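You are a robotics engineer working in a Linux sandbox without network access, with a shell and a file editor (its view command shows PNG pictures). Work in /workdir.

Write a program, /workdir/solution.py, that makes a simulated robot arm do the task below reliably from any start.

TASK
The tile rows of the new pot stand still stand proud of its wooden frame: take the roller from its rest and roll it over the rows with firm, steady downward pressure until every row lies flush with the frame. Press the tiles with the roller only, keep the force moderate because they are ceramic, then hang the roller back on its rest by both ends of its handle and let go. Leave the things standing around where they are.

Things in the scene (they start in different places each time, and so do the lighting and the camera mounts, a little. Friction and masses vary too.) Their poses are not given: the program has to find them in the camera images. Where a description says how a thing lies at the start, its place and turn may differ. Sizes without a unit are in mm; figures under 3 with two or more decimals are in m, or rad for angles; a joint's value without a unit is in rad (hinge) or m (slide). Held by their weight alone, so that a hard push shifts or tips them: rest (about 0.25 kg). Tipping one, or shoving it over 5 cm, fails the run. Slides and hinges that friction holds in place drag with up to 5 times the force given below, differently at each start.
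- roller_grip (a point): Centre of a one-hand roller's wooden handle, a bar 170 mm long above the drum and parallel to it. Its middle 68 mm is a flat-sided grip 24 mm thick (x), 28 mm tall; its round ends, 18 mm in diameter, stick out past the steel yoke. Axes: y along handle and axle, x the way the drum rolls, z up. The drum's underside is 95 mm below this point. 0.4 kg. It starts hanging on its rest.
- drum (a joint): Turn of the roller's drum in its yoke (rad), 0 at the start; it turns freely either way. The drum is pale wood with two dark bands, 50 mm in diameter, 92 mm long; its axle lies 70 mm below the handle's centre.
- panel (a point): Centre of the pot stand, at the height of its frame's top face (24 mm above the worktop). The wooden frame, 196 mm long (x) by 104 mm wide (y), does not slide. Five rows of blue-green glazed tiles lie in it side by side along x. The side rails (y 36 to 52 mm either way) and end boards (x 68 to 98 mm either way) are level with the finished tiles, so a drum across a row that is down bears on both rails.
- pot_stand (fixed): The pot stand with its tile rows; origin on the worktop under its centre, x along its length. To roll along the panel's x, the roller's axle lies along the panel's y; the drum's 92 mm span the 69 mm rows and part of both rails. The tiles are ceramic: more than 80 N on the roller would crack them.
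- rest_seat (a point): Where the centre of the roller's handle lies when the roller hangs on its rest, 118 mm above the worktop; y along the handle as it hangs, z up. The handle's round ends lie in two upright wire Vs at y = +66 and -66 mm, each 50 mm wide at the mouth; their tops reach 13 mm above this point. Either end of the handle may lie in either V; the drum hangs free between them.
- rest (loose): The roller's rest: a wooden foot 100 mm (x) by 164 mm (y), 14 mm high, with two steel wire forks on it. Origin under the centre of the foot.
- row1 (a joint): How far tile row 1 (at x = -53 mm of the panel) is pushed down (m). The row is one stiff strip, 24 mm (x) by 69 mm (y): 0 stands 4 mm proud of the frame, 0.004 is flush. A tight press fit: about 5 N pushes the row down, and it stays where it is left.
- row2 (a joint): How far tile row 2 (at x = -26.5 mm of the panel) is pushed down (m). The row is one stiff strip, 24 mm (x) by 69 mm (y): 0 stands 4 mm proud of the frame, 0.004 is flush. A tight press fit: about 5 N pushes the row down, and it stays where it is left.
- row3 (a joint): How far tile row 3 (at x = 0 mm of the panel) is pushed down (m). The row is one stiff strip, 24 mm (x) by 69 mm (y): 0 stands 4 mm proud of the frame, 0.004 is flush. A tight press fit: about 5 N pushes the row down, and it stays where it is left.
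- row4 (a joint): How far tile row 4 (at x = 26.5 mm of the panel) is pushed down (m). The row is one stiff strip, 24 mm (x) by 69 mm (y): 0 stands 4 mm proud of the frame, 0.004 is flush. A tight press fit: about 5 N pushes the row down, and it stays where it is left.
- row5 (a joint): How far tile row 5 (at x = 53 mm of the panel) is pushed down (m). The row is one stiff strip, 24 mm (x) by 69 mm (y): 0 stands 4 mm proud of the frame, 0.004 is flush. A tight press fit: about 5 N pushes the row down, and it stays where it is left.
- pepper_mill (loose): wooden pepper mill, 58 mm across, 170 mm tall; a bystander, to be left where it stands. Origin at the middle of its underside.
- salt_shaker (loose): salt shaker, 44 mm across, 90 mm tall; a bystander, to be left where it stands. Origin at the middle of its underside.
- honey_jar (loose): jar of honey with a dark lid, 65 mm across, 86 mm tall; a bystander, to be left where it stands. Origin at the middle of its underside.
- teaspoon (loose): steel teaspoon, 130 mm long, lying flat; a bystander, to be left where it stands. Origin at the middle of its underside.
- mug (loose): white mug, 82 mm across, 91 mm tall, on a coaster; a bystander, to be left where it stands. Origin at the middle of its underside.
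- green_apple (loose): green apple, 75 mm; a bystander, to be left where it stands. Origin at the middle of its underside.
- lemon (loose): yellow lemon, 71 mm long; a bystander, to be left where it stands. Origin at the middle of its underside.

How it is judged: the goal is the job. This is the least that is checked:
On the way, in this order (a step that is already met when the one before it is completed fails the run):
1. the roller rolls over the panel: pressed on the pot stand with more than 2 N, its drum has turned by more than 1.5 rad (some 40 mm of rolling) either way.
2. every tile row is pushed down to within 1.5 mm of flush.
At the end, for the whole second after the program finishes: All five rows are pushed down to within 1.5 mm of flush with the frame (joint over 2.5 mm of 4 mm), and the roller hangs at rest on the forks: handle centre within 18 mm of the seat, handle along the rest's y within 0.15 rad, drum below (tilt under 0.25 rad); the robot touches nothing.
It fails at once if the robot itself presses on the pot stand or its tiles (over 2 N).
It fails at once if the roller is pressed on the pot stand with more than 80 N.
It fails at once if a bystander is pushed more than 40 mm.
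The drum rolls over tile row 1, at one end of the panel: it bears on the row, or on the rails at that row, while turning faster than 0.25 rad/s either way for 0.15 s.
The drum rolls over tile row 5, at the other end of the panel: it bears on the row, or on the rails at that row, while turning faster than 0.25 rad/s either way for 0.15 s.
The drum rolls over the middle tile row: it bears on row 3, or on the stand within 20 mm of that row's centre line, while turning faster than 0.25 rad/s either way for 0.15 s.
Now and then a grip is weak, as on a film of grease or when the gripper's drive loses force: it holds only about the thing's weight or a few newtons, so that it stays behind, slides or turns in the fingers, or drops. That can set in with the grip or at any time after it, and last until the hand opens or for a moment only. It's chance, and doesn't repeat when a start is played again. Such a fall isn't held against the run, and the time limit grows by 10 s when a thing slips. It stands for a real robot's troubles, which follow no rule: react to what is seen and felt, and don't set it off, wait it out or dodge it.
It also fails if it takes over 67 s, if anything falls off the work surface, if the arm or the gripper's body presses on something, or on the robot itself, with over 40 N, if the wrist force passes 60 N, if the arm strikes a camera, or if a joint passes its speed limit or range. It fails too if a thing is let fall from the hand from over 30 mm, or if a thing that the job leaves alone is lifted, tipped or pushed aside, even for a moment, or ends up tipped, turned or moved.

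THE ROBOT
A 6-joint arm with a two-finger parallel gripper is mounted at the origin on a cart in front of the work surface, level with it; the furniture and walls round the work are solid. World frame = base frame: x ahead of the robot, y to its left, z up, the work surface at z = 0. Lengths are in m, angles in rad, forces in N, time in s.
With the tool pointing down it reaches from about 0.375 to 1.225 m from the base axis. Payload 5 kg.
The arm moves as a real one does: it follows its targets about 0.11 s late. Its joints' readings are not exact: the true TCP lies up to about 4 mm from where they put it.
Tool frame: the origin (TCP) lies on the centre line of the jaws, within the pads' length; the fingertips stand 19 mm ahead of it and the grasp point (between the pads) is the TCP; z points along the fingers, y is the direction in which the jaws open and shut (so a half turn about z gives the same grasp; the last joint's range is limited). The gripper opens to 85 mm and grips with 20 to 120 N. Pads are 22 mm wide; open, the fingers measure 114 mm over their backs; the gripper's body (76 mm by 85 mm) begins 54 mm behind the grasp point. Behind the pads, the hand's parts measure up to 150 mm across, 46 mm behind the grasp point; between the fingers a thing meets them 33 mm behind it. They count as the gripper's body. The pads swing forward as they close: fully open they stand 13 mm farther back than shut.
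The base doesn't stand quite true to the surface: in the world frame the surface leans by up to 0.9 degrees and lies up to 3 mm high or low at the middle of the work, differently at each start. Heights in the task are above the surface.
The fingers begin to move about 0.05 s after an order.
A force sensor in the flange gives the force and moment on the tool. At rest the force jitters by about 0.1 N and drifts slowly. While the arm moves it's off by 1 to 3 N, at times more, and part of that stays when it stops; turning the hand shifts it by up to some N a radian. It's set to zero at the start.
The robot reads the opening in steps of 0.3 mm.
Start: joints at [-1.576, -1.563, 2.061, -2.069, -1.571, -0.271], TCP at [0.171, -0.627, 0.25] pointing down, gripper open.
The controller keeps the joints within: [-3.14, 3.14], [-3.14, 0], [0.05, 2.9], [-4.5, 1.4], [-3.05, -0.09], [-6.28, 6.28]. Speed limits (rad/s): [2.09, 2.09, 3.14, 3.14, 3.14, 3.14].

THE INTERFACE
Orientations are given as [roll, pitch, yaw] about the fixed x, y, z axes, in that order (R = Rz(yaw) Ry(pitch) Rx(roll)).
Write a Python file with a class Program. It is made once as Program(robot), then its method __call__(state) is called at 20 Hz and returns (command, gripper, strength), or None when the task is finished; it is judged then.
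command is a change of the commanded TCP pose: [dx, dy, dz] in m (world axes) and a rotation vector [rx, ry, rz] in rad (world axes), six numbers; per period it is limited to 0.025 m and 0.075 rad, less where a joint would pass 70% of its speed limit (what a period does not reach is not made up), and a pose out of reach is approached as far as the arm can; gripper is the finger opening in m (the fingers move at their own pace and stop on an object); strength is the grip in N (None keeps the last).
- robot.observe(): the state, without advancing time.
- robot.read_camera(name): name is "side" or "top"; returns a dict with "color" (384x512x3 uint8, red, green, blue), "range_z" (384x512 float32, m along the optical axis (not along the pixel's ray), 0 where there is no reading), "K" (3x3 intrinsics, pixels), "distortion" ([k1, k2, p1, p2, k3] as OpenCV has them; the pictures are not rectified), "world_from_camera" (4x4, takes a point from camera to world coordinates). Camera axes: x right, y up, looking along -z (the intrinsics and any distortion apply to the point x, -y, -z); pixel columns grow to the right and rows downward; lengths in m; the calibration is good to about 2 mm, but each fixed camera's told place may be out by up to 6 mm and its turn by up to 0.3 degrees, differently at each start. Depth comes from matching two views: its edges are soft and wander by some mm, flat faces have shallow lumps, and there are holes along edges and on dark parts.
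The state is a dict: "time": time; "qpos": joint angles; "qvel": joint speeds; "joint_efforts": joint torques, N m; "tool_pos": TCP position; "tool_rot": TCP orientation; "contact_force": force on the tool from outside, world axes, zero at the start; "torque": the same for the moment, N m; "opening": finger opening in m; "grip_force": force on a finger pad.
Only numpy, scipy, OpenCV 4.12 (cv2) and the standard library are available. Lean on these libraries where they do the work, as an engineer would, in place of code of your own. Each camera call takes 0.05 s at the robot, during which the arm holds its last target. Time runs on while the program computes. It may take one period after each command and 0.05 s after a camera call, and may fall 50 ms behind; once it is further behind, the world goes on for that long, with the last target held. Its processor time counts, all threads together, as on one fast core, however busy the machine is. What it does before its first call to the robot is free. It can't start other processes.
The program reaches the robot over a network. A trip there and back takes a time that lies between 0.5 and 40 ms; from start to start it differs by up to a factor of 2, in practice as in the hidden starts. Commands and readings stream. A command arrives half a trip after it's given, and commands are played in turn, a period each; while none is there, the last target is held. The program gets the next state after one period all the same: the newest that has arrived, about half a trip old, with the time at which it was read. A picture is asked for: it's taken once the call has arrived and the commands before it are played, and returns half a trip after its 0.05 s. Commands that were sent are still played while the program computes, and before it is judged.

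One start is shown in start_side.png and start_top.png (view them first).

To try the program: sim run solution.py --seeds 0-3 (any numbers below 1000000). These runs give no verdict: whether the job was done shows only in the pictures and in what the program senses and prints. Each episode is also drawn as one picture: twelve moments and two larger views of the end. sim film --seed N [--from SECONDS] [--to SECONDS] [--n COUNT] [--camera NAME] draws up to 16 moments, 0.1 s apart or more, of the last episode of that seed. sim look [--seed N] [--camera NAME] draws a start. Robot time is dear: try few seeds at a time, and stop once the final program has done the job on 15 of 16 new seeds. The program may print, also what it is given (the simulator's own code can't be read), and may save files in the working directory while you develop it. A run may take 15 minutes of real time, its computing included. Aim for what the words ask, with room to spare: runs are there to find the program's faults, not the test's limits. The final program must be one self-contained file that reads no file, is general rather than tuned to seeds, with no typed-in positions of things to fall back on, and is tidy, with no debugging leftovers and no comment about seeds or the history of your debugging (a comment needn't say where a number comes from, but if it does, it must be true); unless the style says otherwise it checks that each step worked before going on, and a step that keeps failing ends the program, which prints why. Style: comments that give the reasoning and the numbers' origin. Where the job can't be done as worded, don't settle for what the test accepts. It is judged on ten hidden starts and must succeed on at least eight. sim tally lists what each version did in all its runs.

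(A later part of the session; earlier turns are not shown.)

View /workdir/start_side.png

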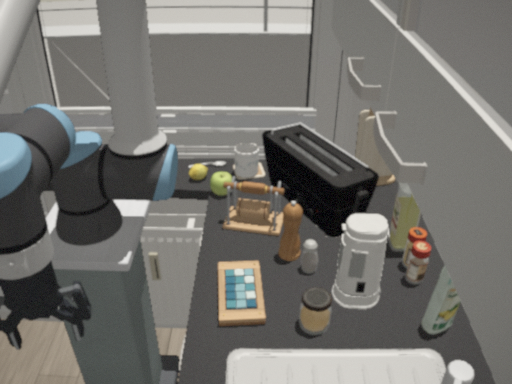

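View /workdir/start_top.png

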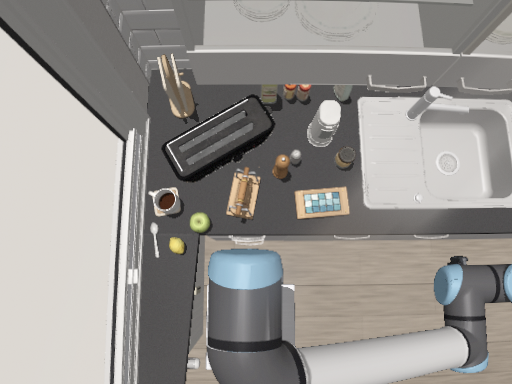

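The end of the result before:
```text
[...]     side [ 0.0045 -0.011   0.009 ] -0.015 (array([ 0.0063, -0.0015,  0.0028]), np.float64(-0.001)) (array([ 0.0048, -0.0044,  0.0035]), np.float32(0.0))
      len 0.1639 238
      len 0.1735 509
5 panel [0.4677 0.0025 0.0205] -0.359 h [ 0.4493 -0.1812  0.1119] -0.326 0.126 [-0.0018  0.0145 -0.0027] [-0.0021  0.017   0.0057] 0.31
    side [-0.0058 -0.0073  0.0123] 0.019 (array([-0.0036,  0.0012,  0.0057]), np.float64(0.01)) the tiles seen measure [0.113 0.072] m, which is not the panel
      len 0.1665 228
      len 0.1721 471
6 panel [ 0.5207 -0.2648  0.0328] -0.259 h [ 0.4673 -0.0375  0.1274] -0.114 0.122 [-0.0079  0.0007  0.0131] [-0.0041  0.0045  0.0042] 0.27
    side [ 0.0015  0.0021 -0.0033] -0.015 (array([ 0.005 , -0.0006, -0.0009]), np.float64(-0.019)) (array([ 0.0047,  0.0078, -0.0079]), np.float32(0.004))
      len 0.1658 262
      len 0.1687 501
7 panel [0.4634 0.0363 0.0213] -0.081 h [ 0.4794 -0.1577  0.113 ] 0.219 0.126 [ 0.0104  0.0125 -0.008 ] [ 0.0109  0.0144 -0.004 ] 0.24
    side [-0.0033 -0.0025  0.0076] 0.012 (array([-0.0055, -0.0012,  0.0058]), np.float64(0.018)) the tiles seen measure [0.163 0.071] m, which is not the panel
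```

```bash
cd /workdir; sed -i "/print('      len'/d" p1.py; cat > p2.py <<'E'


# ---------------------------------------------------------------- motion

def pointing_down(yaw):
    """Tool orientation with the fingers down and the jaws closing across heading `yaw`."""
    return Rotation.from_euler("xyz", [np.pi, 0, yaw])


class Arm:
    """Motion primitives. Each is a generator that yields one command per period."""

    def __init__(self, state):
        self.state = state
        self.pos = np.array(state["tool_pos"], float)       # commanded pose
        self.rot = Rotation.from_euler("xyz", state["tool_rot"])
        self.opening, self.strength = 0.085, 20.0

    @property
    def force(self):
        return np.asarray(self.state["contact_force"], float)

    def step(self, pos=None, rot=None):
        pos = self.pos if pos is None else np.array(pos, float)
        rot = self.rot if rot is None else rot
        command = np.r_[pos - self.pos, (rot * self.rot.inv()).as_rotvec()]
        self.pos, self.rot = pos, rot
        yield command, self.opening, self.strength

    def wait(self, seconds):
        for _ in range(round(seconds / DT)):
            yield from self.step()

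    def mean_force(self, periods=4):
        readings = []
        for _ in range(periods):
            yield from self.step()
            readings.append(self.force)
        return np.mean(readings, axis=0)

    def move(self, pos, rot=None, speed=0.2, accel=0.8):
        start, start_rot = self.pos, self.rot
        turn = np.zeros(3) if rot is None else (rot * start_rot.inv()).as_rotvec()
        length = max(np.linalg.norm(pos - start), 0.25 * np.linalg.norm(turn))
        seconds = max(np.pi / 2 * length / speed, np.pi * np.sqrt(length / (2 * accel)), DT)
        steps = int(np.ceil(seconds / DT))
        for i in range(1, steps + 1):
            share = (1 - np.cos(np.pi * i / steps)) / 2
            yield from self.step(start + share * (pos - start), Rotation.from_rotvec(share * turn) * start_rot)


class Program:
    def __init__(self, robot):
        self.robot = robot
        self.arm = None
        self.script = self.run()

    def __call__(self, state):
        if self.arm is None:
            self.arm = Arm(state)
        self.arm.state = state
        return next(self.script, None)

    def run(self):
        arm = self.arm
        top, side = View(self.robot, "top", 5), View(self.robot, "side", 4)
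        top.fit_worktop(); panel = find_panel(top)
        c, a = find_handle(top.points[top.handle_colored & top.valid & (abs(top.height - .125) < .025)])
        for v in (top, side): v.fit_worktop((c + panel.pos) / 2)
        panel = find_panel(top)
        c, a = fit_handle(top, top.on_worktop(c, .118), heading(bar_yaw(a)), UP); yaw = bar_yaw(a)
        cs, _ = fit_handle(side, c, heading(yaw), across(yaw), .04)
        bias = 0.5 * ((cs - c) @ heading(yaw)) * heading(yaw) + UP * 0.5 * (side.floor(c) - top.floor(c))
        g = c + bias - 0.003 * UP
        print('seat', c, yaw, 'panel', panel, 'bias', bias)
        arm.opening = 0.054
        self.tag = 'approach'
        yield from arm.move(np.array([g[0], g[1], 0.25]), pointing_down(yaw), 0.4, 1.0)
        yield from arm.move(g)
        yield from arm.wait(0.3)
        f0 = yield from arm.mean_force()
        self.tag = 'close'
        n = across(yaw)
        while arm.opening > 0.020:
            arm.opening -= 0.0012
            yield from arm.step()
            push = (arm.force - f0) @ n
            if abs(push) > 0.6 and arm.state['opening'] > 0.027:
                w = arm.state['opening']
                arm.opening = w + 0.002
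                print('touch', w, push)
                yield from arm.move(arm.pos + np.sign(push) * n * (w - 0.024) / 2)
                yield from arm.wait(0.2)
                arm.opening = w - 0.004
        arm.opening, arm.strength = 0.0, 100
        yield from arm.wait(0.6)
        bias = arm.pos - c; g = arm.pos
        print('bias', bias, arm.state['opening'], arm.state['grip_force'])
        self.snap('grasp')
        self.tag = 'lift'
        yield from arm.move(g + 0.04 * UP)
        yield from arm.wait(0.3)
        self.snap('lift')
        sgn = np.sign((c - panel.pos) @ across(panel.yaw))
        u = -sgn * across(panel.yaw)
        start = panel.pos + bias - 0.078 * u + 0.095 * UP
        self.tag = 'carry'
        out = g + 0.04 * UP + 0.07 * n * np.sign((panel.pos - c) @ n)
        yield from arm.move(out)
        yield from arm.move(start + 0.03 * UP, pointing_down(panel.yaw))
        yield from arm.move(start + 0.008 * UP)
        yield from arm.wait(0.3)
        f0 = yield from arm.mean_force()
        self.tag = 'touch'
        for i in range(100):
            yield from arm.step(arm.pos - 0.0002 * UP)
            if (arm.force - f0)[2] > 12: break
        print('touch', arm.pos - start)
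        yield from arm.wait(0.5)
        slope = top.plane[:2] @ u[:2]
        def dz(): return np.clip(((arm.force - f0)[2] - 32) * 6e-6, -0.0002, 0.0005)
        self.tag = 'press'
        for i in range(20):
            yield from arm.step(arm.pos + dz() * UP)
        for d in (1, -1):
            self.tag = 'roll%d' % d
            for i in range(78):
                yield from arm.step(arm.pos + d * 0.002 * (u + slope * UP) + dz() * UP)
            yield from arm.wait(0.2)
        self.snap('rolled')
        self.tag = 'back'
        yield from arm.move(start + 0.04 * UP)
        yield from arm.move(out, pointing_down(yaw))
        yield from arm.move(g + 0.04 * UP)
        yield from arm.wait(0.2)
        self.snap('above')
        yield from arm.move(g + 0.008 * UP)
        yield from arm.wait(0.3)
        f0 = yield from arm.mean_force()
        self.tag = 'hang'
        for i in range(50):
            yield from arm.step(arm.pos - 0.0003 * UP)
            if (arm.force - f0)[2] > 2: break
        print('hang', arm.pos - g)
        yield from arm.wait(0.2)
        arm.opening = 0.054
        yield from arm.wait(0.6)
        yield from arm.move(g + 0.09 * UP)
        self.snap('end')
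E
cat > wrap.py <<'E'


import pickle as _pk, time as _t
_Base = Program
class _Rec:
    def __init__(s, r): s.r = r; s.shots = []; s.t = 0
    def observe(s): return s.r.observe()
    def read_camera(s, n):
        c = s.r.read_camera(n); s.shots.append((s.t, n, c)); return c
class Program(_Base):
    tag = ''
    def __init__(s, r):
        np.set_printoptions(precision=4, suppress=True)
        s.rec = _Rec(r); s.L = []; super().__init__(s.rec)
    def snap(s, name):
        for n in ('side', 'side', 'top'): s.rec.read_camera(n)
    def __call__(s, st):
        s.rec.t = st['time']
        try: out = super().__call__(st)
        except Exception:
            import traceback; print(traceback.format_exc()); out = None
        g = s.script; names = []
        while g is not None and getattr(g, 'gi_frame', None) is not None:
            names.append(g.gi_code.co_name); g = g.gi_yieldfrom
        s.L.append((s.tag or '/'.join(names[1:-1]), st, s.arm.pos.copy(), s.arm.opening))
        if out is None or (st['time'] > 64 and len(s.L) % 40 == 0):
            fn = 'data/r%d.pkl' % (_t.time() * 1000 % 1e8); _pk.dump((s.L, s.rec.shots), open(fn, 'wb')); print(fn)
        return out
E
cat > show.py <<'E'
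import pickle,sys,numpy as np
np.set_printoptions(precision=1,suppress=True,linewidth=200,floatmode='fixed')
L,_=pickle.load(open(sys.argv[1],'rb'));a,b,k=map(float,sys.argv[2:5])
for tag,s,p,o in L[::int(k)]:
    if a<=s['time']<=b: print('%.2f'%s['time'],tag[-26:],s['tool_pos']*1e3,'cz %.1f'%(p[2]*1e3),'F',s['contact_force'],'T',np.array2string(s['torque'],precision=2),'o %.1f/%.1f g %.0f'%(s['opening']*1e3,o*1e3,s['grip_force']))
E
cat p1.py p2.py wrap.py > dev.py; sim run dev.py --seeds 0; ls pics
```

```text
seed 0: ran (31.4 s, 0.07 s of it while the program computed)
  peaks (forces smoothed over 0.04 s; joint_speed as a share of its limit): {'wrist_N': 32.74, 'joint_speed': 0.42}
  printed:
    seat [0.4602 0.0206 0.1212] 0.15877828052605558 panel Place(pos=array([ 0.4744, -0.166 ,  0.0257]), yaw=np.float32(-0.16514874)) bias [-0.0021 -0.0003 -0.0012]
    touch 0.033728 1.824123273588239
    touch 0.035632 -0.7198690230472068
    touch 0.034 2.9877433500730843
    bias [-0.0027  0.0037 -0.0042] 0.022848 97.60831832885742
    touch [0.     0.     0.0006]
    hang [ 0.      0.     -0.0001]
    data/r15969151.pkl
seed 0 drawn, picture: /workdir/pics/film_9_0.png
1 run
film_9_0.png
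```

View /workdir/pics/film_9_0.png

```bash
cd /workdir; python3 show.py data/r15969151.pkl 4.5 9 1;  python3 show.py data/r15969151.pkl 9 32 3
```

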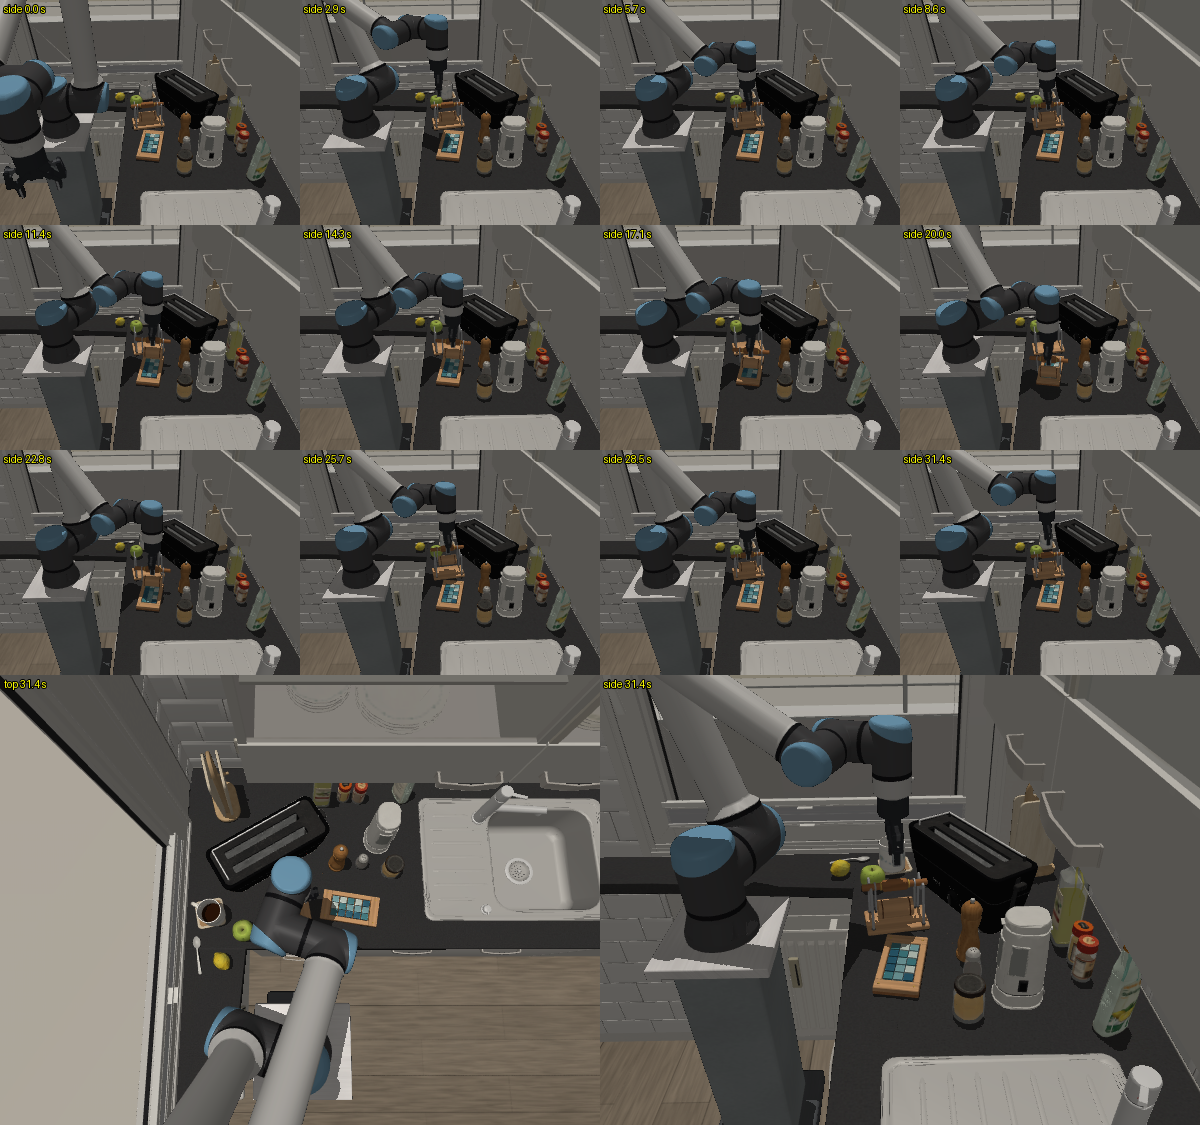

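```text
4.53 approach [458.0  20.3 119.5] cz 117.0 F [-12.0  -6.6  -0.4] T [-0.26  0.43  0.10] o 54.1/54.0 g 0
4.58 approach [457.9  20.3 118.0] cz 117.0 F [-12.3  -7.2  -0.4] T [-0.24  0.44  0.10] o 54.1/54.0 g 0
4.62 approach [458.0  20.3 117.4] cz 117.0 F [-12.4  -7.6   0.1] T [-0.25  0.44  0.11] o 54.1/54.0 g 0
4.67 approach [458.1  20.3 117.1] cz 117.0 F [-12.5  -7.2  -0.0] T [-0.25  0.44  0.10] o 54.1/54.0 g 0
4.72 approach [458.1  20.3 117.1] cz 117.0 F [-12.1  -7.2   0.2] T [-0.25  0.45  0.11] o 54.1/54.0 g 0
4.78 approach [458.1  20.3 117.0] cz 117.0 F [-12.6  -7.5   0.5] T [-0.25  0.44  0.11] o 54.1/54.0 g 0
4.83 approach [458.1  20.3 117.0] cz 117.0 F [-12.7  -7.2   0.2] T [-0.25  0.45  0.12] o 54.1/54.0 g 0
4.88 approach [458.1  20.3 117.0] cz 117.0 F [-12.4  -7.4   0.3] T [-0.25  0.44  0.11] o 54.1/54.0 g 0
4.92 approach [458.1  20.3 117.0] cz 117.0 F [-12.5  -7.5   0.2] T [-0.25  0.44  0.11] o 54.1/54.0 g 0
4.97 close [458.1  20.3 117.0] cz 117.0 F [-12.4  -7.4   0.0] T [-0.25  0.44  0.10] o 54.1/52.8 g 0
5.03 close [458.1  20.3 117.0] cz 117.0 F [-12.6  -7.1   0.2] T [-0.25  0.44  0.11] o 54.1/51.6 g 0
5.08 close [458.1  20.3 117.0] cz 117.0 F [-12.3  -7.4   0.2] T [-0.25  0.44  0.10] o 53.0/50.4 g 0
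5.12 close [458.1  20.3 117.0] cz 117.0 F [-12.9  -7.3   0.2] T [-0.25  0.45  0.11] o 51.7/49.2 g 0
5.17 close [458.1  20.3 117.0] cz 117.0 F [-12.6  -7.3   0.4] T [-0.24  0.45  0.11] o 50.6/48.0 g 0
5.22 close [458.1  20.3 117.0] cz 117.0 F [-12.5  -7.1   0.1] T [-0.24  0.44  0.11] o 49.2/46.8 g 0
5.28 close [458.1  20.3 117.0] cz 117.0 F [-12.6  -7.3   0.3] T [-0.25  0.44  0.11] o 48.1/45.6 g 0
5.33 close [458.1  20.3 117.0] cz 117.0 F [-12.3  -7.3   0.3] T [-0.25  0.44  0.11] o 47.1/44.4 g 0
5.38 close [458.1  20.3 117.0] cz 117.0 F [-12.4  -7.0   0.3] T [-0.24  0.44  0.10] o 45.7/43.2 g 0
5.42 close [458.1  20.3 117.0] cz 117.0 F [-12.5  -7.4   0.3] T [-0.25  0.44  0.11] o 44.6/42.0 g 0
5.47 close [458.1  20.3 117.0] cz 117.0 F [-12.6  -7.3   0.4] T [-0.24  0.44  0.11] o 43.2/40.8 g 0
5.53 close [458.1  20.3 117.0] cz 117.0 F [-12.5  -7.6   0.3] T [-0.25  0.45  0.11] o 42.2/39.6 g 0
5.58 close [458.1  20.3 117.0] cz 117.0 F [-12.3  -7.2  -0.1] T [-0.25  0.44  0.11] o 40.8/38.4 g 0
5.62 close [458.1  20.3 117.0] cz 117.0 F [-12.6  -7.0   0.5] T [-0.25  0.44  0.11] o 39.7/37.2 g 0
5.67 close [458.1  20.3 117.0] cz 117.0 F [-12.1  -7.2   0.5] T [-0.24  0.45  0.11] o 38.6/36.0 g 0
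5.72 close [458.1  20.3 117.0] cz 117.0 F [-12.5  -7.3   0.5] T [-0.25  0.45  0.11] o 37.3/34.8 g 0
5.78 close [458.1  20.3 117.0] cz 117.0 F [-12.4  -7.3   0.8] T [-0.24  0.44  0.11] o 36.2/33.6 g 0
5.83 close [458.1  20.3 117.0] cz 117.0 F [-12.5  -7.4   0.2] T [-0.25  0.44  0.10] o 34.8/32.4 g 0
5.88 close [458.1  20.3 117.0] cz 117.0 F [-12.7  -5.6   1.2] T [0.29 0.53 0.11] o 33.7/35.7 g 1
5.92 close [458.1  20.3 117.0] cz 117.0 F [-12.2  -6.7   0.4] T [-0.11  0.46  0.10] o 32.6/35.7 g 0
5.97 close [458.1  20.5 117.0] cz 117.0 F [-12.4  -7.8   0.7] T [-0.29  0.44  0.11] o 35.1/35.7 g 0
6.03 close [458.0  21.1 117.0] cz 117.0 F [-12.2  -7.4   0.6] T [-0.30  0.43  0.11] o 35.6/35.7 g 0
6.08 close [457.8  22.3 117.0] cz 117.0 F [-12.4  -7.2   0.4] T [-0.25  0.43  0.10] o 35.6/35.7 g 0
6.12 close [457.6  23.5 117.0] cz 117.0 F [-12.4  -7.0  -0.0] T [-0.22  0.44  0.10] o 35.6/35.7 g 0
6.17 close [457.5  24.4 117.0] cz 117.0 F [-12.4  -7.3   0.3] T [-0.22  0.44  0.11] o 35.6/35.7 g 0
6.22 close [457.4  24.8 117.0] cz 117.0 F [-12.3  -7.8  -0.4] T [-0.25  0.43  0.10] o 35.6/35.7 g 0
6.28 close [457.4  25.0 117.0] cz 117.0 F [-12.1  -7.6   0.0] T [-0.26  0.42  0.11] o 35.6/28.5 g 0
6.33 close [457.4  25.0 117.0] cz 117.0 F [-12.1  -8.0  -0.0] T [-0.27  0.43  0.11] o 35.6/37.6 g 0
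6.38 close [457.4  25.0 117.0] cz 117.0 F [-11.7  -7.3  -0.6] T [-0.25  0.42  0.10] o 32.1/37.6 g 0
6.42 close [457.4  24.8 117.0] cz 117.0 F [-12.5  -7.3  -0.5] T [-0.20  0.44  0.10] o 33.5/37.6 g 0
6.47 close [457.5  24.0 117.0] cz 117.0 F [-12.6  -6.5   0.4] T [-0.20  0.44  0.11] o 37.5/37.6 g 0
6.53 close [457.8  22.6 117.0] cz 117.0 F [-12.7  -7.7  -0.4] T [-0.25  0.43  0.11] o 37.5/37.6 g 0
6.58 close [458.0  21.2 117.0] cz 117.0 F [-12.7  -7.6  -0.3] T [-0.29  0.43  0.11] o 37.5/37.6 g 0
6.62 close [458.2  20.2 117.0] cz 117.0 F [-12.7  -7.3   0.1] T [-0.29  0.43  0.11] o 37.5/37.6 g 0
6.67 close [458.3  19.7 117.0] cz 117.0 F [-12.3  -7.0   0.3] T [-0.26  0.43  0.11] o 37.5/37.6 g 0
6.72 close [458.3  19.4 117.0] cz 117.0 F [-11.9  -7.0   0.1] T [-0.24  0.44  0.11] o 37.5/30.4 g 0
6.78 close [458.3  19.4 117.0] cz 117.0 F [-12.3  -7.0  -0.0] T [-0.24  0.44  0.11] o 37.5/29.2 g 0
6.83 close [458.3  19.3 117.0] cz 117.0 F [-13.3  -4.5   2.9] T [0.61 0.75 0.10] o 34.0/36.0 g 2
6.88 close [458.3  19.4 117.1] cz 117.0 F [-12.5  -7.1  -0.2] T [-0.25  0.45  0.11] o 29.4/36.0 g 0
6.92 close [458.3  19.6 117.0] cz 117.0 F [-12.6  -6.7  -0.1] T [-0.28  0.44  0.11] o 32.9/36.0 g 0
6.97 close [458.2  20.2 117.0] cz 117.0 F [-12.3  -7.2   0.1] T [-0.29  0.44  0.11] o 35.9/36.0 g 0
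7.03 close [458.0  21.4 117.0] cz 117.0 F [-12.1  -7.6  -0.3] T [-0.27  0.44  0.11] o 35.9/36.0 g 0
7.08 close [457.8  22.7 117.0] cz 117.0 F [-12.3  -7.1   0.1] T [-0.22  0.45  0.11] o 35.9/36.0 g 0
7.12 close [457.6  23.5 117.0] cz 117.0 F [-12.6  -7.3   0.3] T [-0.21  0.45  0.12] o 35.9/36.0 g 0
7.17 close [457.5  24.0 117.0] cz 117.0 F [-12.6  -6.9  -0.1] T [-0.23  0.44  0.10] o 35.9/36.0 g 0
7.22 close [457.5  24.2 117.0] cz 117.0 F [-12.3  -7.2   0.1] T [-0.24  0.44  0.10] o 35.9/28.8 g 0
7.28 close [457.5  24.2 117.0] cz 117.0 F [-12.0  -7.3  -0.4] T [-0.25  0.43  0.11] o 35.9/27.6 g 0
7.33 close [457.5  24.2 117.0] cz 117.0 F [-11.9  -7.2   0.0] T [-0.26  0.43  0.10] o 32.4/26.4 g 0
7.38 close [457.5  24.2 117.1] cz 117.0 F [-11.1  -7.1  -0.0] T [-0.22  0.37  0.11] o 27.7/25.2 g 0
7.42 close [457.6  24.2 117.1] cz 117.0 F [-12.2  -8.4  -0.2] T [-0.54  0.40  0.10] o 26.7/24.0 g 1
7.47 close [457.6  24.2 117.1] cz 117.0 F [-11.9  -8.5   0.1] T [-0.56  0.40  0.10] o 25.3/22.8 g 1
7.53 close [457.6  24.1 117.2] cz 117.0 F [-11.9  -8.8   0.7] T [-0.63  0.38  0.11] o 24.2/21.6 g 1
7.58 close [457.7  24.1 117.2] cz 117.0 F [-12.0  -8.6   1.7] T [-0.64  0.44  0.10] o 23.7/20.4 g 21
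7.62 close [457.7  24.1 117.2] cz 117.0 F [-12.1  -8.7   1.2] T [-0.66  0.42  0.09] o 23.7/19.2 g 21
7.67 close [457.7  24.1 117.2] cz 117.0 F [-12.0  -8.8   1.8] T [-0.65  0.42  0.10] o 23.7/0.0 g 21
7.72 close [457.8  24.1 117.3] cz 117.0 F [-11.5  -7.6   3.0] T [-0.32  0.22  0.11] o 22.8/0.0 g 98
7.78 close [457.8  24.1 117.3] cz 117.0 F [-11.2  -7.6   2.8] T [-0.39  0.23  0.11] o 22.8/0.0 g 98
7.83 close [457.8  24.1 117.3] cz 117.0 F [-11.2  -7.7   2.7] T [-0.39  0.22  0.11] o 22.8/0.0 g 98
7.88 close [457.8  24.1 117.3] cz 117.0 F [-11.1  -7.5   2.3] T [-0.40  0.22  0.11] o 22.8/0.0 g 98
7.92 close [457.8  24.1 117.3] cz 117.0 F [-11.2  -7.7   2.9] T [-0.40  0.23  0.10] o 22.8/0.0 g 98
7.97 close [457.8  24.1 117.3] cz 117.0 F [-11.3  -7.8   2.6] T [-0.39  0.23  0.10] o 22.8/0.0 g 98
8.03 close [457.8  24.1 117.3] cz 117.0 F [-11.1  -8.1   2.8] T [-0.40  0.23  0.11] o 22.8/0.0 g 98
8.07 close [457.8  24.1 117.3] cz 117.0 F [-10.8  -7.5   2.8] T [-0.40  0.22  0.10] o 22.8/0.0 g 98
8.12 close [457.8  24.1 117.3] cz 117.0 F [-11.2  -7.7   2.7] T [-0.40  0.22  0.10] o 22.8/0.0 g 98
8.18 close [457.8  24.1 117.3] cz 117.0 F [-10.9  -7.6   2.8] T [-0.40  0.22  0.11] o 22.8/0.0 g 98
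8.22 close [457.8  24.1 117.3] cz 117.0 F [-11.0  -8.0   2.9] T [-0.40  0.23  0.11] o 22.8/0.0 g 98
8.28 lift [457.8  24.1 117.3] cz 118.0 F [-10.9  -7.6   2.5] T [-0.40  0.23  0.11] o 22.8/0.0 g 98
8.53 lift [457.8  24.1 117.3] cz 120.8 F [-10.9  -7.5   2.5] T [-0.40  0.15  0.11] o 22.8/0.0 g 98
8.58 lift [457.7  24.2 117.5] cz 125.3 F [-10.8  -7.9  -1.9] T [-0.52  0.15  0.11] o 22.8/0.0 g 98
8.63 lift [457.4  24.3 118.2] cz 130.8 F [-12.0  -8.0  -6.2] T [-0.23  0.45  0.10] o 22.8/0.0 g 98
8.68 lift [457.1  24.4 120.3] cz 137.0 F [-12.3  -7.7  -6.2] T [-0.23  0.45  0.11] o 22.8/0.0 g 98
8.73 lift [457.0  24.4 123.9] cz 143.2 F [-11.1  -7.1  -4.8] T [-0.23  0.44  0.10] o 22.8/0.0 g 98
8.78 lift [457.1  24.4 128.8] cz 148.8 F [-10.7  -7.0  -5.2] T [-0.24  0.43  0.11] o 22.8/0.0 g 98
8.83 lift [457.1  24.4 134.4] cz 153.2 F [-12.6  -7.1  -5.5] T [-0.24  0.44  0.11] o 22.8/0.0 g 98
8.88 lift [457.2  24.4 140.2] cz 156.0 F [-12.6  -7.2  -4.9] T [-0.23  0.44  0.10] o 22.8/0.0 g 98
8.93 lift [457.3  24.3 145.7] cz 157.0 F [-14.0  -7.3  -3.6] T [-0.24  0.46  0.11] o 22.8/0.0 g 98
8.98 lift [457.4  24.3 150.4] cz 157.0 F [-12.7  -7.8  -2.6] T [-0.24  0.44  0.11] o 22.8/0.0 g 98
9.08 lift [457.5  24.3 155.5] cz 157.0 F [-13.0  -7.7  -3.4] T [-0.24  0.43  0.10] o 22.8/0.0 g 98
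9.23 lift [457.3  24.3 156.7] cz 157.0 F [-12.4  -7.3  -4.4] T [-0.23  0.44  0.11] o 22.8/0.0 g 98
9.59 carry [457.3  24.1 156.7] cz 157.0 F [-12.0  -6.8  -4.1] T [-0.13  0.45  0.10] o 22.8/0.0 g 98
9.74 carry [458.3  17.6 156.7] cz 157.0 F [-12.8  -5.9  -4.1] T [-0.04  0.47  0.11] o 22.8/0.0 g 98
9.89 carry [461.2   0.1 156.7] cz 157.0 F [-13.7  -6.6  -4.4] T [-0.15  0.45  0.10] o 22.8/0.0 g 98
10.04 carry [464.7 -21.8 156.8] cz 157.0 F [-12.3  -6.2  -4.4] T [-0.30  0.42  0.11] o 22.8/0.0 g 98
10.19 carry [467.4 -38.7 156.8] cz 156.9 F [-12.3  -6.8  -3.6] T [-0.42  0.42  0.10] o 22.8/0.0 g 98
10.34 carry [468.5 -44.8 156.6] cz 155.3 F [-12.5  -6.9  -4.3] T [-0.19  0.46  0.11] o 22.8/0.0 g 98
10.49 carry [470.7 -50.7 155.2] cz 152.3 F [-12.2  -6.7  -3.9] T [-0.12  0.46  0.11] o 22.8/0.0 g 98
10.64 carry [474.9 -61.3 152.5] cz 149.2 F [-11.4  -7.4  -4.0] T [-0.16  0.42  0.09] o 22.8/0.0 g 98
10.79 carry [479.6 -73.3 149.4] cz 147.0 F [-13.1  -6.5  -3.6] T [-0.20  0.38  0.09] o 22.8/0.0 g 98
10.94 carry [483.1 -82.1 147.1] cz 145.7 F [-10.4  -5.2  -4.6] T [-0.23  0.35  0.08] o 22.8/0.0 g 98
11.09 carry [484.3 -85.1 145.3] cz 135.5 F [-10.8  -4.5  -3.2] T [-0.15  0.39  0.08] o 22.8/0.0 g 98
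11.24 carry [484.4 -85.3 136.7] cz 125.4 F [-10.8  -3.7  -3.8] T [-0.13  0.38  0.08] o 22.8/0.0 g 98
11.39 carry [484.2 -85.2 126.8] cz 124.5 F [-10.8  -4.3  -4.3] T [-0.12  0.37  0.07] o 22.8/0.0 g 98
11.54 carry [484.2 -85.2 124.4] cz 124.5 F [-10.7  -4.3  -4.1] T [-0.12  0.37  0.08] o 22.8/0.0 g 98
11.69 carry [484.3 -85.2 124.3] cz 124.5 F [-11.0  -4.0  -3.5] T [-0.13  0.38  0.08] o 22.8/0.0 g 98
11.84 touch [484.3 -85.3 124.3] cz 124.3 F [-10.9  -4.3  -3.7] T [-0.12  0.37  0.08] o 22.8/0.0 g 98
11.99 touch [484.3 -85.3 124.1] cz 123.7 F [-10.5  -3.9  -3.5] T [-0.13  0.38  0.07] o 22.8/0.0 g 98
12.14 touch [484.3 -85.3 123.5] cz 123.1 F [-10.6  -4.1  -3.9] T [-0.13  0.37  0.06] o 22.8/0.0 g 98
12.29 touch [484.3 -85.3 122.9] cz 122.5 F [-11.0  -4.0  -3.7] T [-0.12  0.38  0.08] o 22.8/0.0 g 98
12.44 touch [484.3 -85.3 122.4] cz 121.9 F [-11.1  -3.5  -3.5] T [-0.12  0.37  0.08] o 22.8/0.0 g 98
12.59 touch [484.3 -85.3 121.7] cz 121.3 F [-11.0  -3.7  -3.8] T [-0.12  0.37  0.07] o 22.8/0.0 g 98
12.74 touch [484.3 -85.2 121.1] cz 120.7 F [-10.6  -4.2  -3.3] T [-0.11  0.37  0.07] o 22.8/0.0 g 98
12.89 touch [484.3 -85.3 120.6] cz 120.1 F [-10.8  -4.2  -3.5] T [-0.12  0.38  0.07] o 22.8/0.0 g 98
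13.04 touch [484.3 -85.3 119.9] cz 119.5 F [-10.4  -4.1  -3.2] T [-0.13  0.36  0.06] o 22.8/0.0 g 98
13.19 touch [484.3 -85.3 119.4] cz 118.9 F [-10.4  -3.9  -3.5] T [-0.12  0.37  0.07] o 22.8/0.0 g 98
13.34 touch [484.3 -85.2 118.7] cz 118.3 F [-10.8  -4.1  -3.4] T [-0.13  0.38  0.07] o 22.8/0.0 g 98
13.49 touch [484.3 -85.3 118.2] cz 117.7 F [-11.4  -4.0  -3.5] T [-0.12  0.39  0.07] o 22.8/0.0 g 98
13.64 touch [484.5 -85.4 117.9] cz 117.1 F [-13.6  -3.9   6.9] T [0.03 1.37 0.07] o 22.8/0.0 g 99
13.79 touch [484.9 -85.7 117.8] cz 117.1 F [-15.7  -3.5  14.9] T [0.12 1.96 0.07] o 22.8/0.0 g 100
13.94 touch [485.0 -85.8 117.8] cz 117.1 F [-15.7  -3.2  15.4] T [0.15 2.01 0.07] o 22.8/0.0 g 100
14.09 touch [485.0 -85.8 117.8] cz 117.1 F [-15.6  -3.3  15.2] T [0.15 2.03 0.07] o 22.8/0.0 g 100
14.24 press [485.0 -85.8 117.8] cz 117.0 F [-15.4  -3.1  15.6] T [0.15 2.03 0.07] o 22.8/0.0 g 100
14.39 press [485.0 -85.8 117.7] cz 116.8 F [-16.2  -3.0  18.2] T [0.21 2.20 0.06] o 22.8/0.0 g 101
14.54 press [485.2 -85.9 117.7] cz 116.6 F [-17.1  -2.8  21.6] T [0.34 2.48 0.06] o 22.8/0.0 g 101
14.69 press [485.3 -85.9 117.7] cz 116.6 F [-17.7  -2.3  23.8] T [0.45 2.65 0.06] o 22.8/0.0 g 102
14.84 press [485.3 -86.0 117.6] cz 116.5 F [-18.1  -2.3  25.3] T [0.53 2.77 0.06] o 22.8/0.0 g 102
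14.99 press [485.4 -86.0 117.6] cz 116.5 F [-17.8  -1.8  26.4] T [0.58 2.85 0.06] o 22.8/0.0 g 102
15.14 press [485.4 -86.0 117.6] cz 116.4 F [-18.9  -1.5  27.2] T [0.63 3.02 0.06] o 22.8/0.0 g 102
15.29 roll1 [485.3 -86.4 117.6] cz 116.4 F [-17.9   2.9  29.1] T [1.94 2.66 0.06] o 22.8/0.0 g 103
15.44 roll1 [484.7 -91.0 117.6] cz 116.3 F [-15.4   1.3  26.5] T [1.59 2.07 0.05] o 22.8/0.0 g 102
15.59 roll1 [483.7 -97.0 117.5] cz 116.2 F [-13.7  -2.8  21.7] T [0.36 1.62 0.05] o 22.8/0.0 g 102
15.74 roll1 [ 482.7 -103.1  117.4] cz 116.1 F [-13.5  -2.8  23.8] T [0.16 1.82 0.06] o 22.8/0.0 g 102
15.89 roll1 [ 481.8 -109.0  117.4] cz 115.9 F [-14.6  -2.7  24.8] T [0.17 1.98 0.06] o 22.8/0.0 g 102
16.04 roll1 [ 480.9 -114.8  117.3] cz 115.9 F [-14.3   0.4  28.4] T [1.44 1.87 0.06] o 22.8/0.0 g 103
16.19 roll1 [ 479.9 -120.9  117.3] cz 115.8 F [-13.3  -1.8  25.4] T [0.54 1.71 0.06] o 22.8/0.0 g 102
16.34 roll1 [ 478.9 -126.9  117.2] cz 115.7 F [-13.3  -3.5  24.8] T [0.11 1.58 0.05] o 22.8/0.0 g 102
16.49 roll1 [ 478.0 -132.9  117.2] cz 115.6 F [-13.4  -2.9  25.6] T [0.11 1.58 0.05] o 22.8/0.0 g 102
16.64 roll1 [ 477.1 -138.7  117.1] cz 115.5 F [-13.1   4.8  31.2] T [2.55 1.30 0.07] o 22.8/0.0 g 103
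16.79 roll1 [ 476.1 -144.6  117.1] cz 115.5 F [-12.5   0.0  26.9] T [1.19 1.23 0.06] o 22.8/0.0 g 103
16.94 roll1 [ 475.1 -150.6  117.0] cz 115.4 F [-11.7  -3.4  24.0] T [0.16 0.95 0.08] o 22.8/0.0 g 102
17.09 roll1 [ 474.1 -156.7  116.9] cz 115.3 F [-11.4  -3.4  26.0] T [0.02 1.01 0.09] o 22.8/0.0 g 102
17.24 roll1 [ 473.2 -162.6  116.9] cz 115.2 F [-11.4  -3.6  25.6] T [-0.02  0.96  0.08] o 22.8/0.0 g 102
17.39 roll1 [ 472.3 -168.4  116.8] cz 115.1 F [-10.6   0.1  28.5] T [1.28 0.77 0.08] o 22.8/0.0 g 103
17.54 roll1 [ 471.2 -174.4  116.8] cz 115.0 F [-10.0  -2.3  24.3] T [0.20 0.54 0.08] o 22.8/0.0 g 102
17.69 roll1 [ 470.3 -180.5  116.7] cz 114.9 F [-10.6  -3.2  24.7] T [-0.06  0.50  0.08] o 22.8/0.0 g 102
17.84 roll1 [ 469.3 -186.5  116.7] cz 114.8 F [-9.8 -3.0 26.0] T [-0.07  0.51  0.08] o 22.8/0.0 g 102
17.99 roll1 [ 468.4 -192.2  116.6] cz 114.8 F [-9.8  1.7 30.1] T [1.52 0.34 0.09] o 22.8/0.0 g 103
18.14 roll1 [ 467.4 -198.2  116.6] cz 114.7 F [-9.3 -2.3 26.4] T [0.44 0.07 0.07] o 22.8/0.0 g 102
18.29 roll1 [ 466.4 -204.2  116.5] cz 114.6 F [-7.4 -4.0 24.6] T [-0.15 -0.07  0.09] o 22.8/0.0 g 102
18.44 roll1 [ 465.4 -210.2  116.5] cz 114.5 F [-8.4 -3.5 25.6] T [-0.17 -0.08  0.09] o 22.8/0.0 g 102
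18.59 roll1 [ 464.5 -216.2  116.4] cz 114.4 F [-8.3 -3.5 26.2] T [-0.19 -0.17  0.08] o 22.8/0.0 g 102
18.74 roll1 [ 463.5 -222.2  116.4] cz 114.3 F [-7.3 -4.3 25.8] T [-0.22 -0.34  0.06] o 22.8/0.0 g 102
18.89 roll1 [ 462.6 -228.1  116.3] cz 114.3 F [-5.7 -3.1 26.5] T [ 0.08 -0.59  0.04] o 22.8/0.0 g 102
19.04 roll1 [ 461.6 -234.1  116.3] cz 114.2 F [-7.0 -4.5 26.5] T [-0.23 -0.46  0.01] o 22.8/0.0 g 102
19.19 roll1 [ 460.7 -239.6  116.2] cz 114.2 F [-7.1 -4.4 26.2] T [-0.38 -0.51  0.00] o 22.8/0.0 g 102
19.34 roll-1 [ 460.5 -240.8  116.2] cz 114.2 F [-6.4 -4.4 26.0] T [-0.39 -0.57  0.01] o 22.8/0.0 g 102
19.49 roll-1 [ 461.1 -237.6  116.2] cz 114.2 F [-6.4 -6.2 26.5] T [-0.64 -0.40  0.03] o 22.8/0.0 g 102
19.64 roll-1 [ 462.0 -231.9  116.3] cz 114.2 F [-8.1 -5.0 28.1] T [-0.59 -0.08  0.05] o 22.8/0.0 g 103
19.79 roll-1 [ 463.0 -226.0  116.3] cz 114.3 F [-9.2 -6.0 27.5] T [-0.71  0.15  0.06] o 22.8/0.0 g 102
19.94 roll-1 [ 463.9 -220.1  116.3] cz 114.3 F [-10.3  -5.8  29.2] T [-0.53  0.50  0.08] o 22.8/0.0 g 103
20.09 roll-1 [ 464.9 -214.1  116.4] cz 114.4 F [-10.3  -5.6  29.7] T [-0.47  0.73  0.08] o 22.8/0.0 g 103
20.24 roll-1 [ 465.9 -208.2  116.4] cz 114.5 F [-11.7  -5.6  29.9] T [-0.45  0.86  0.09] o 22.8/0.0 g 103
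20.39 roll-1 [ 466.8 -202.2  116.4] cz 114.5 F [-11.1  -5.1  29.6] T [-0.36  0.87  0.10] o 22.8/0.0 g 103
20.54 roll-1 [ 467.8 -196.3  116.5] cz 114.6 F [-12.3  -5.4  30.9] T [-0.42  1.21  0.11] o 22.8/0.0 g 103
20.69 roll-1 [ 468.8 -190.3  116.6] cz 114.7 F [-12.2  -5.1  30.5] T [-0.38  1.39  0.10] o 22.8/0.0 g 103
20.84 roll-1 [ 469.7 -184.4  116.6] cz 114.8 F [-13.4  -5.3  30.8] T [-0.35  1.51  0.11] o 22.8/0.0 g 103
20.99 roll-1 [ 470.7 -178.4  116.7] cz 114.9 F [-13.8  -5.5  30.3] T [-0.33  1.57  0.11] o 22.8/0.0 g 103
21.14 roll-1 [ 471.7 -172.5  116.7] cz 115.0 F [-14.4  -4.5  30.9] T [-0.34  1.77  0.11] o 22.8/0.0 g 103
21.29 roll-1 [ 472.6 -166.5  116.8] cz 115.1 F [-14.7  -4.0  30.5] T [-0.28  1.95  0.10] o 22.8/0.0 g 103
21.44 roll-1 [ 473.6 -160.5  116.8] cz 115.2 F [-15.6  -4.4  31.0] T [-0.24  2.04  0.10] o 22.8/0.0 g 103
21.59 roll-1 [ 474.6 -154.6  116.9] cz 115.2 F [-15.3  -4.7  29.6] T [-0.24  2.06  0.09] o 22.8/0.0 g 103
21.74 roll-1 [ 475.5 -148.6  116.9] cz 115.3 F [-15.4  -5.0  29.3] T [-0.37  2.10  0.10] o 22.8/0.0 g 103
21.89 roll-1 [ 476.5 -142.7  117.0] cz 115.4 F [-16.4  -5.1  30.3] T [-0.22  2.34  0.09] o 22.8/0.0 g 103
22.04 roll-1 [ 477.4 -136.7  117.0] cz 115.5 F [-16.8  -4.4  30.8] T [-0.18  2.45  0.07] o 22.8/0.0 g 103
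22.19 roll-1 [ 478.4 -130.7  117.1] cz 115.6 F [-16.5  -4.0  29.5] T [-0.16  2.50  0.07] o 22.8/0.0 g 103
22.34 roll-1 [ 479.4 -124.8  117.1] cz 115.7 F [-16.6  -3.9  29.3] T [-0.13  2.56  0.06] o 22.8/0.0 g 103
22.49 roll-1 [ 480.3 -118.8  117.2] cz 115.7 F [-18.1  -4.4  30.2] T [-0.15  2.76  0.07] o 22.8/0.0 g 103
22.64 roll-1 [ 481.3 -112.9  117.3] cz 115.8 F [-18.9  -4.6  30.8] T [-0.12  2.91  0.06] o 22.8/0.0 g 103
22.79 roll-1 [ 482.3 -106.9  117.3] cz 115.9 F [-18.2  -4.0  30.1] T [-0.07  2.97  0.04] o 22.8/0.0 g 103
22.94 roll-1 [ 483.2 -101.0  117.4] cz 116.0 F [-18.8  -3.5  30.1] T [-0.08  2.98  0.03] o 22.8/0.0 g 103
23.09 roll-1 [484.2 -95.1 117.4] cz 116.1 F [-19.4  -5.1  30.5] T [-0.35  3.21  0.05] o 22.8/0.0 g 103
23.24 roll-1 [485.2 -89.1 117.5] cz 116.1 F [-20.4  -3.8  31.7] T [0.04 3.41 0.03] o 22.8/0.0 g 103
23.39 back [485.6 -86.5 117.5] cz 117.1 F [-19.8  -3.4  30.8] T [0.06 3.37 0.01] o 22.8/0.0 g 103
23.76 back [485.1 -85.8 118.2] cz 130.1 F [-9.8 -4.5 -4.1] T [-0.21  0.20  0.08] o 22.8/0.0 g 98
23.91 back [484.1 -85.2 128.0] cz 148.2 F [-10.1  -4.7  -5.1] T [-0.12  0.39  0.08] o 22.8/0.0 g 98
24.06 back [484.4 -85.3 145.1] cz 156.5 F [-11.3  -3.8  -4.9] T [-0.14  0.39  0.07] o 22.8/0.0 g 98
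24.21 back [484.5 -85.3 155.1] cz 156.6 F [-10.5  -4.5  -3.5] T [-0.19  0.35  0.07] o 22.8/0.0 g 98
24.36 back [483.0 -81.8 156.3] cz 156.7 F [-11.3  -5.1  -4.0] T [-0.24  0.34  0.07] o 22.8/0.0 g 98
24.51 back [479.3 -72.6 156.4] cz 156.9 F [-11.6  -6.9  -3.5] T [-0.20  0.38  0.08] o 22.8/0.0 g 98
24.66 back [474.6 -60.5 156.5] cz 157.0 F [-12.0  -5.1  -3.6] T [-0.17  0.41  0.09] o 22.8/0.0 g 98
24.81 back [470.4 -50.2 156.6] cz 157.0 F [-13.3  -6.3  -4.1] T [-0.14  0.46  0.10] o 22.8/0.0 g 98
24.96 back [468.5 -45.1 156.7] cz 157.0 F [-12.5  -7.4  -4.3] T [-0.28  0.44  0.11] o 22.8/0.0 g 98
25.11 back [467.3 -38.0 156.8] cz 157.0 F [-12.0  -8.7  -5.0] T [-0.42  0.40  0.11] o 22.8/0.0 g 98
25.26 back [464.5 -20.4 156.8] cz 157.0 F [-11.6  -9.5  -3.7] T [-0.32  0.41  0.10] o 22.8/0.0 g 98
25.41 back [461.0   1.5 156.7] cz 157.0 F [-12.6  -5.8  -4.3] T [-0.16  0.43  0.10] o 22.8/0.0 g 98
25.56 back [458.2  18.3 156.7] cz 157.0 F [-12.2  -6.3  -4.7] T [-0.05  0.46  0.11] o 22.8/0.0 g 98
25.71 back [457.3  23.9 156.7] cz 157.0 F [-12.8  -7.4  -3.9] T [-0.18  0.44  0.10] o 22.8/0.0 g 98
26.07 back [457.3  24.4 156.5] cz 149.0 F [-12.4  -8.0  -2.7] T [-0.24  0.46  0.11] o 22.8/0.0 g 98
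26.22 back [457.5  24.3 149.8] cz 133.0 F [-12.9  -6.8  -3.7] T [-0.24  0.44  0.11] o 22.8/0.0 g 98
26.37 back [457.3  24.3 135.2] cz 125.0 F [-12.1  -8.7  -3.8] T [-0.23  0.43  0.11] o 22.8/0.0 g 98
26.52 back [457.0  24.4 125.9] cz 125.0 F [-12.6  -6.6  -4.3] T [-0.22  0.45  0.10] o 22.8/0.0 g 98
26.67 back [457.2  24.4 124.8] cz 125.0 F [-12.2  -7.2  -3.8] T [-0.23  0.43  0.11] o 22.8/0.0 g 98
26.82 back [457.2  24.4 124.8] cz 125.0 F [-12.1  -7.4  -3.6] T [-0.23  0.44  0.11] o 22.8/0.0 g 98
26.97 hang [457.2  24.4 124.8] cz 124.4 F [-12.5  -7.2  -3.6] T [-0.23  0.44  0.11] o 22.8/0.0 g 98
27.12 hang [457.2  24.4 124.3] cz 123.5 F [-12.0  -7.1  -4.3] T [-0.23  0.44  0.10] o 22.8/0.0 g 98
27.27 hang [457.2  24.4 123.4] cz 122.6 F [-12.1  -7.0  -3.5] T [-0.23  0.43  0.10] o 22.8/0.0 g 98
27.42 hang [457.2  24.4 122.5] cz 121.7 F [-12.1  -7.2  -3.4] T [-0.22  0.42  0.10] o 22.8/0.0 g 98
27.57 hang [457.2  24.4 121.6] cz 120.8 F [-12.1  -7.3  -3.2] T [-0.22  0.42  0.11] o 22.8/0.0 g 98
27.72 hang [457.2  24.4 120.7] cz 119.9 F [-12.2  -7.0  -3.9] T [-0.23  0.43  0.11] o 22.8/0.0 g 98
27.87 hang [457.2  24.4 119.8] cz 119.0 F [-12.6  -7.6  -3.5] T [-0.23  0.44  0.11] o 22.8/0.0 g 98
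28.02 hang [457.2  24.4 118.9] cz 118.1 F [-12.5  -6.9  -3.7] T [-0.22  0.44  0.11] o 22.8/0.0 g 98
28.17 hang [457.2  24.4 118.0] cz 117.2 F [-11.5  -7.5  -3.0] T [-0.41  0.32  0.09] o 22.8/0.0 g 98
28.32 hang [457.5  24.3 117.4] cz 116.9 F [-13.0  -5.6   3.6] T [0.08 0.53 0.12] o 22.8/0.0 g 99
28.47 hang [457.7  24.2 117.2] cz 116.9 F [-15.0  -5.6   8.6] T [0.15 1.22 0.10] o 22.8/54.0 g 100
28.62 hang [457.5  24.3 117.0] cz 116.9 F [-12.3  -7.0   0.3] T [-0.25  0.43  0.10] o 33.7/54.0 g 0
28.77 hang [457.5  24.3 116.9] cz 116.9 F [-12.2  -7.3   0.3] T [-0.24  0.43  0.10] o 53.6/54.0 g 0
28.92 hang [457.5  24.3 116.9] cz 116.9 F [-12.3  -7.4   0.2] T [-0.25  0.43  0.10] o 54.1/54.0 g 0
29.07 hang [457.5  24.3 116.9] cz 117.9 F [-12.3  -7.5   0.5] T [-0.24  0.43  0.11] o 54.1/54.0 g 0
29.22 hang [457.4  24.3 118.2] cz 131.8 F [-11.7  -7.8  -1.3] T [-0.24  0.43  0.10] o 54.1/54.0 g 0
29.37 hang [457.3  24.3 130.0] cz 157.3 F [-12.3  -8.0  -0.6] T [-0.25  0.43  0.10] o 54.1/54.0 g 0
29.52 hang [457.5  24.2 153.6] cz 184.5 F [-13.3  -4.8  -1.0] T [-0.25  0.44  0.10] o 54.1/54.0 g 0
29.67 hang [457.7  24.2 180.5] cz 203.1 F [-12.4  -7.1  -1.4] T [-0.25  0.43  0.11] o 54.1/54.0 g 0
29.82 hang [457.8  24.2 200.3] cz 207.0 F [-12.4  -5.7   0.6] T [-0.25  0.45  0.11] o 54.1/54.0 g 0
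```

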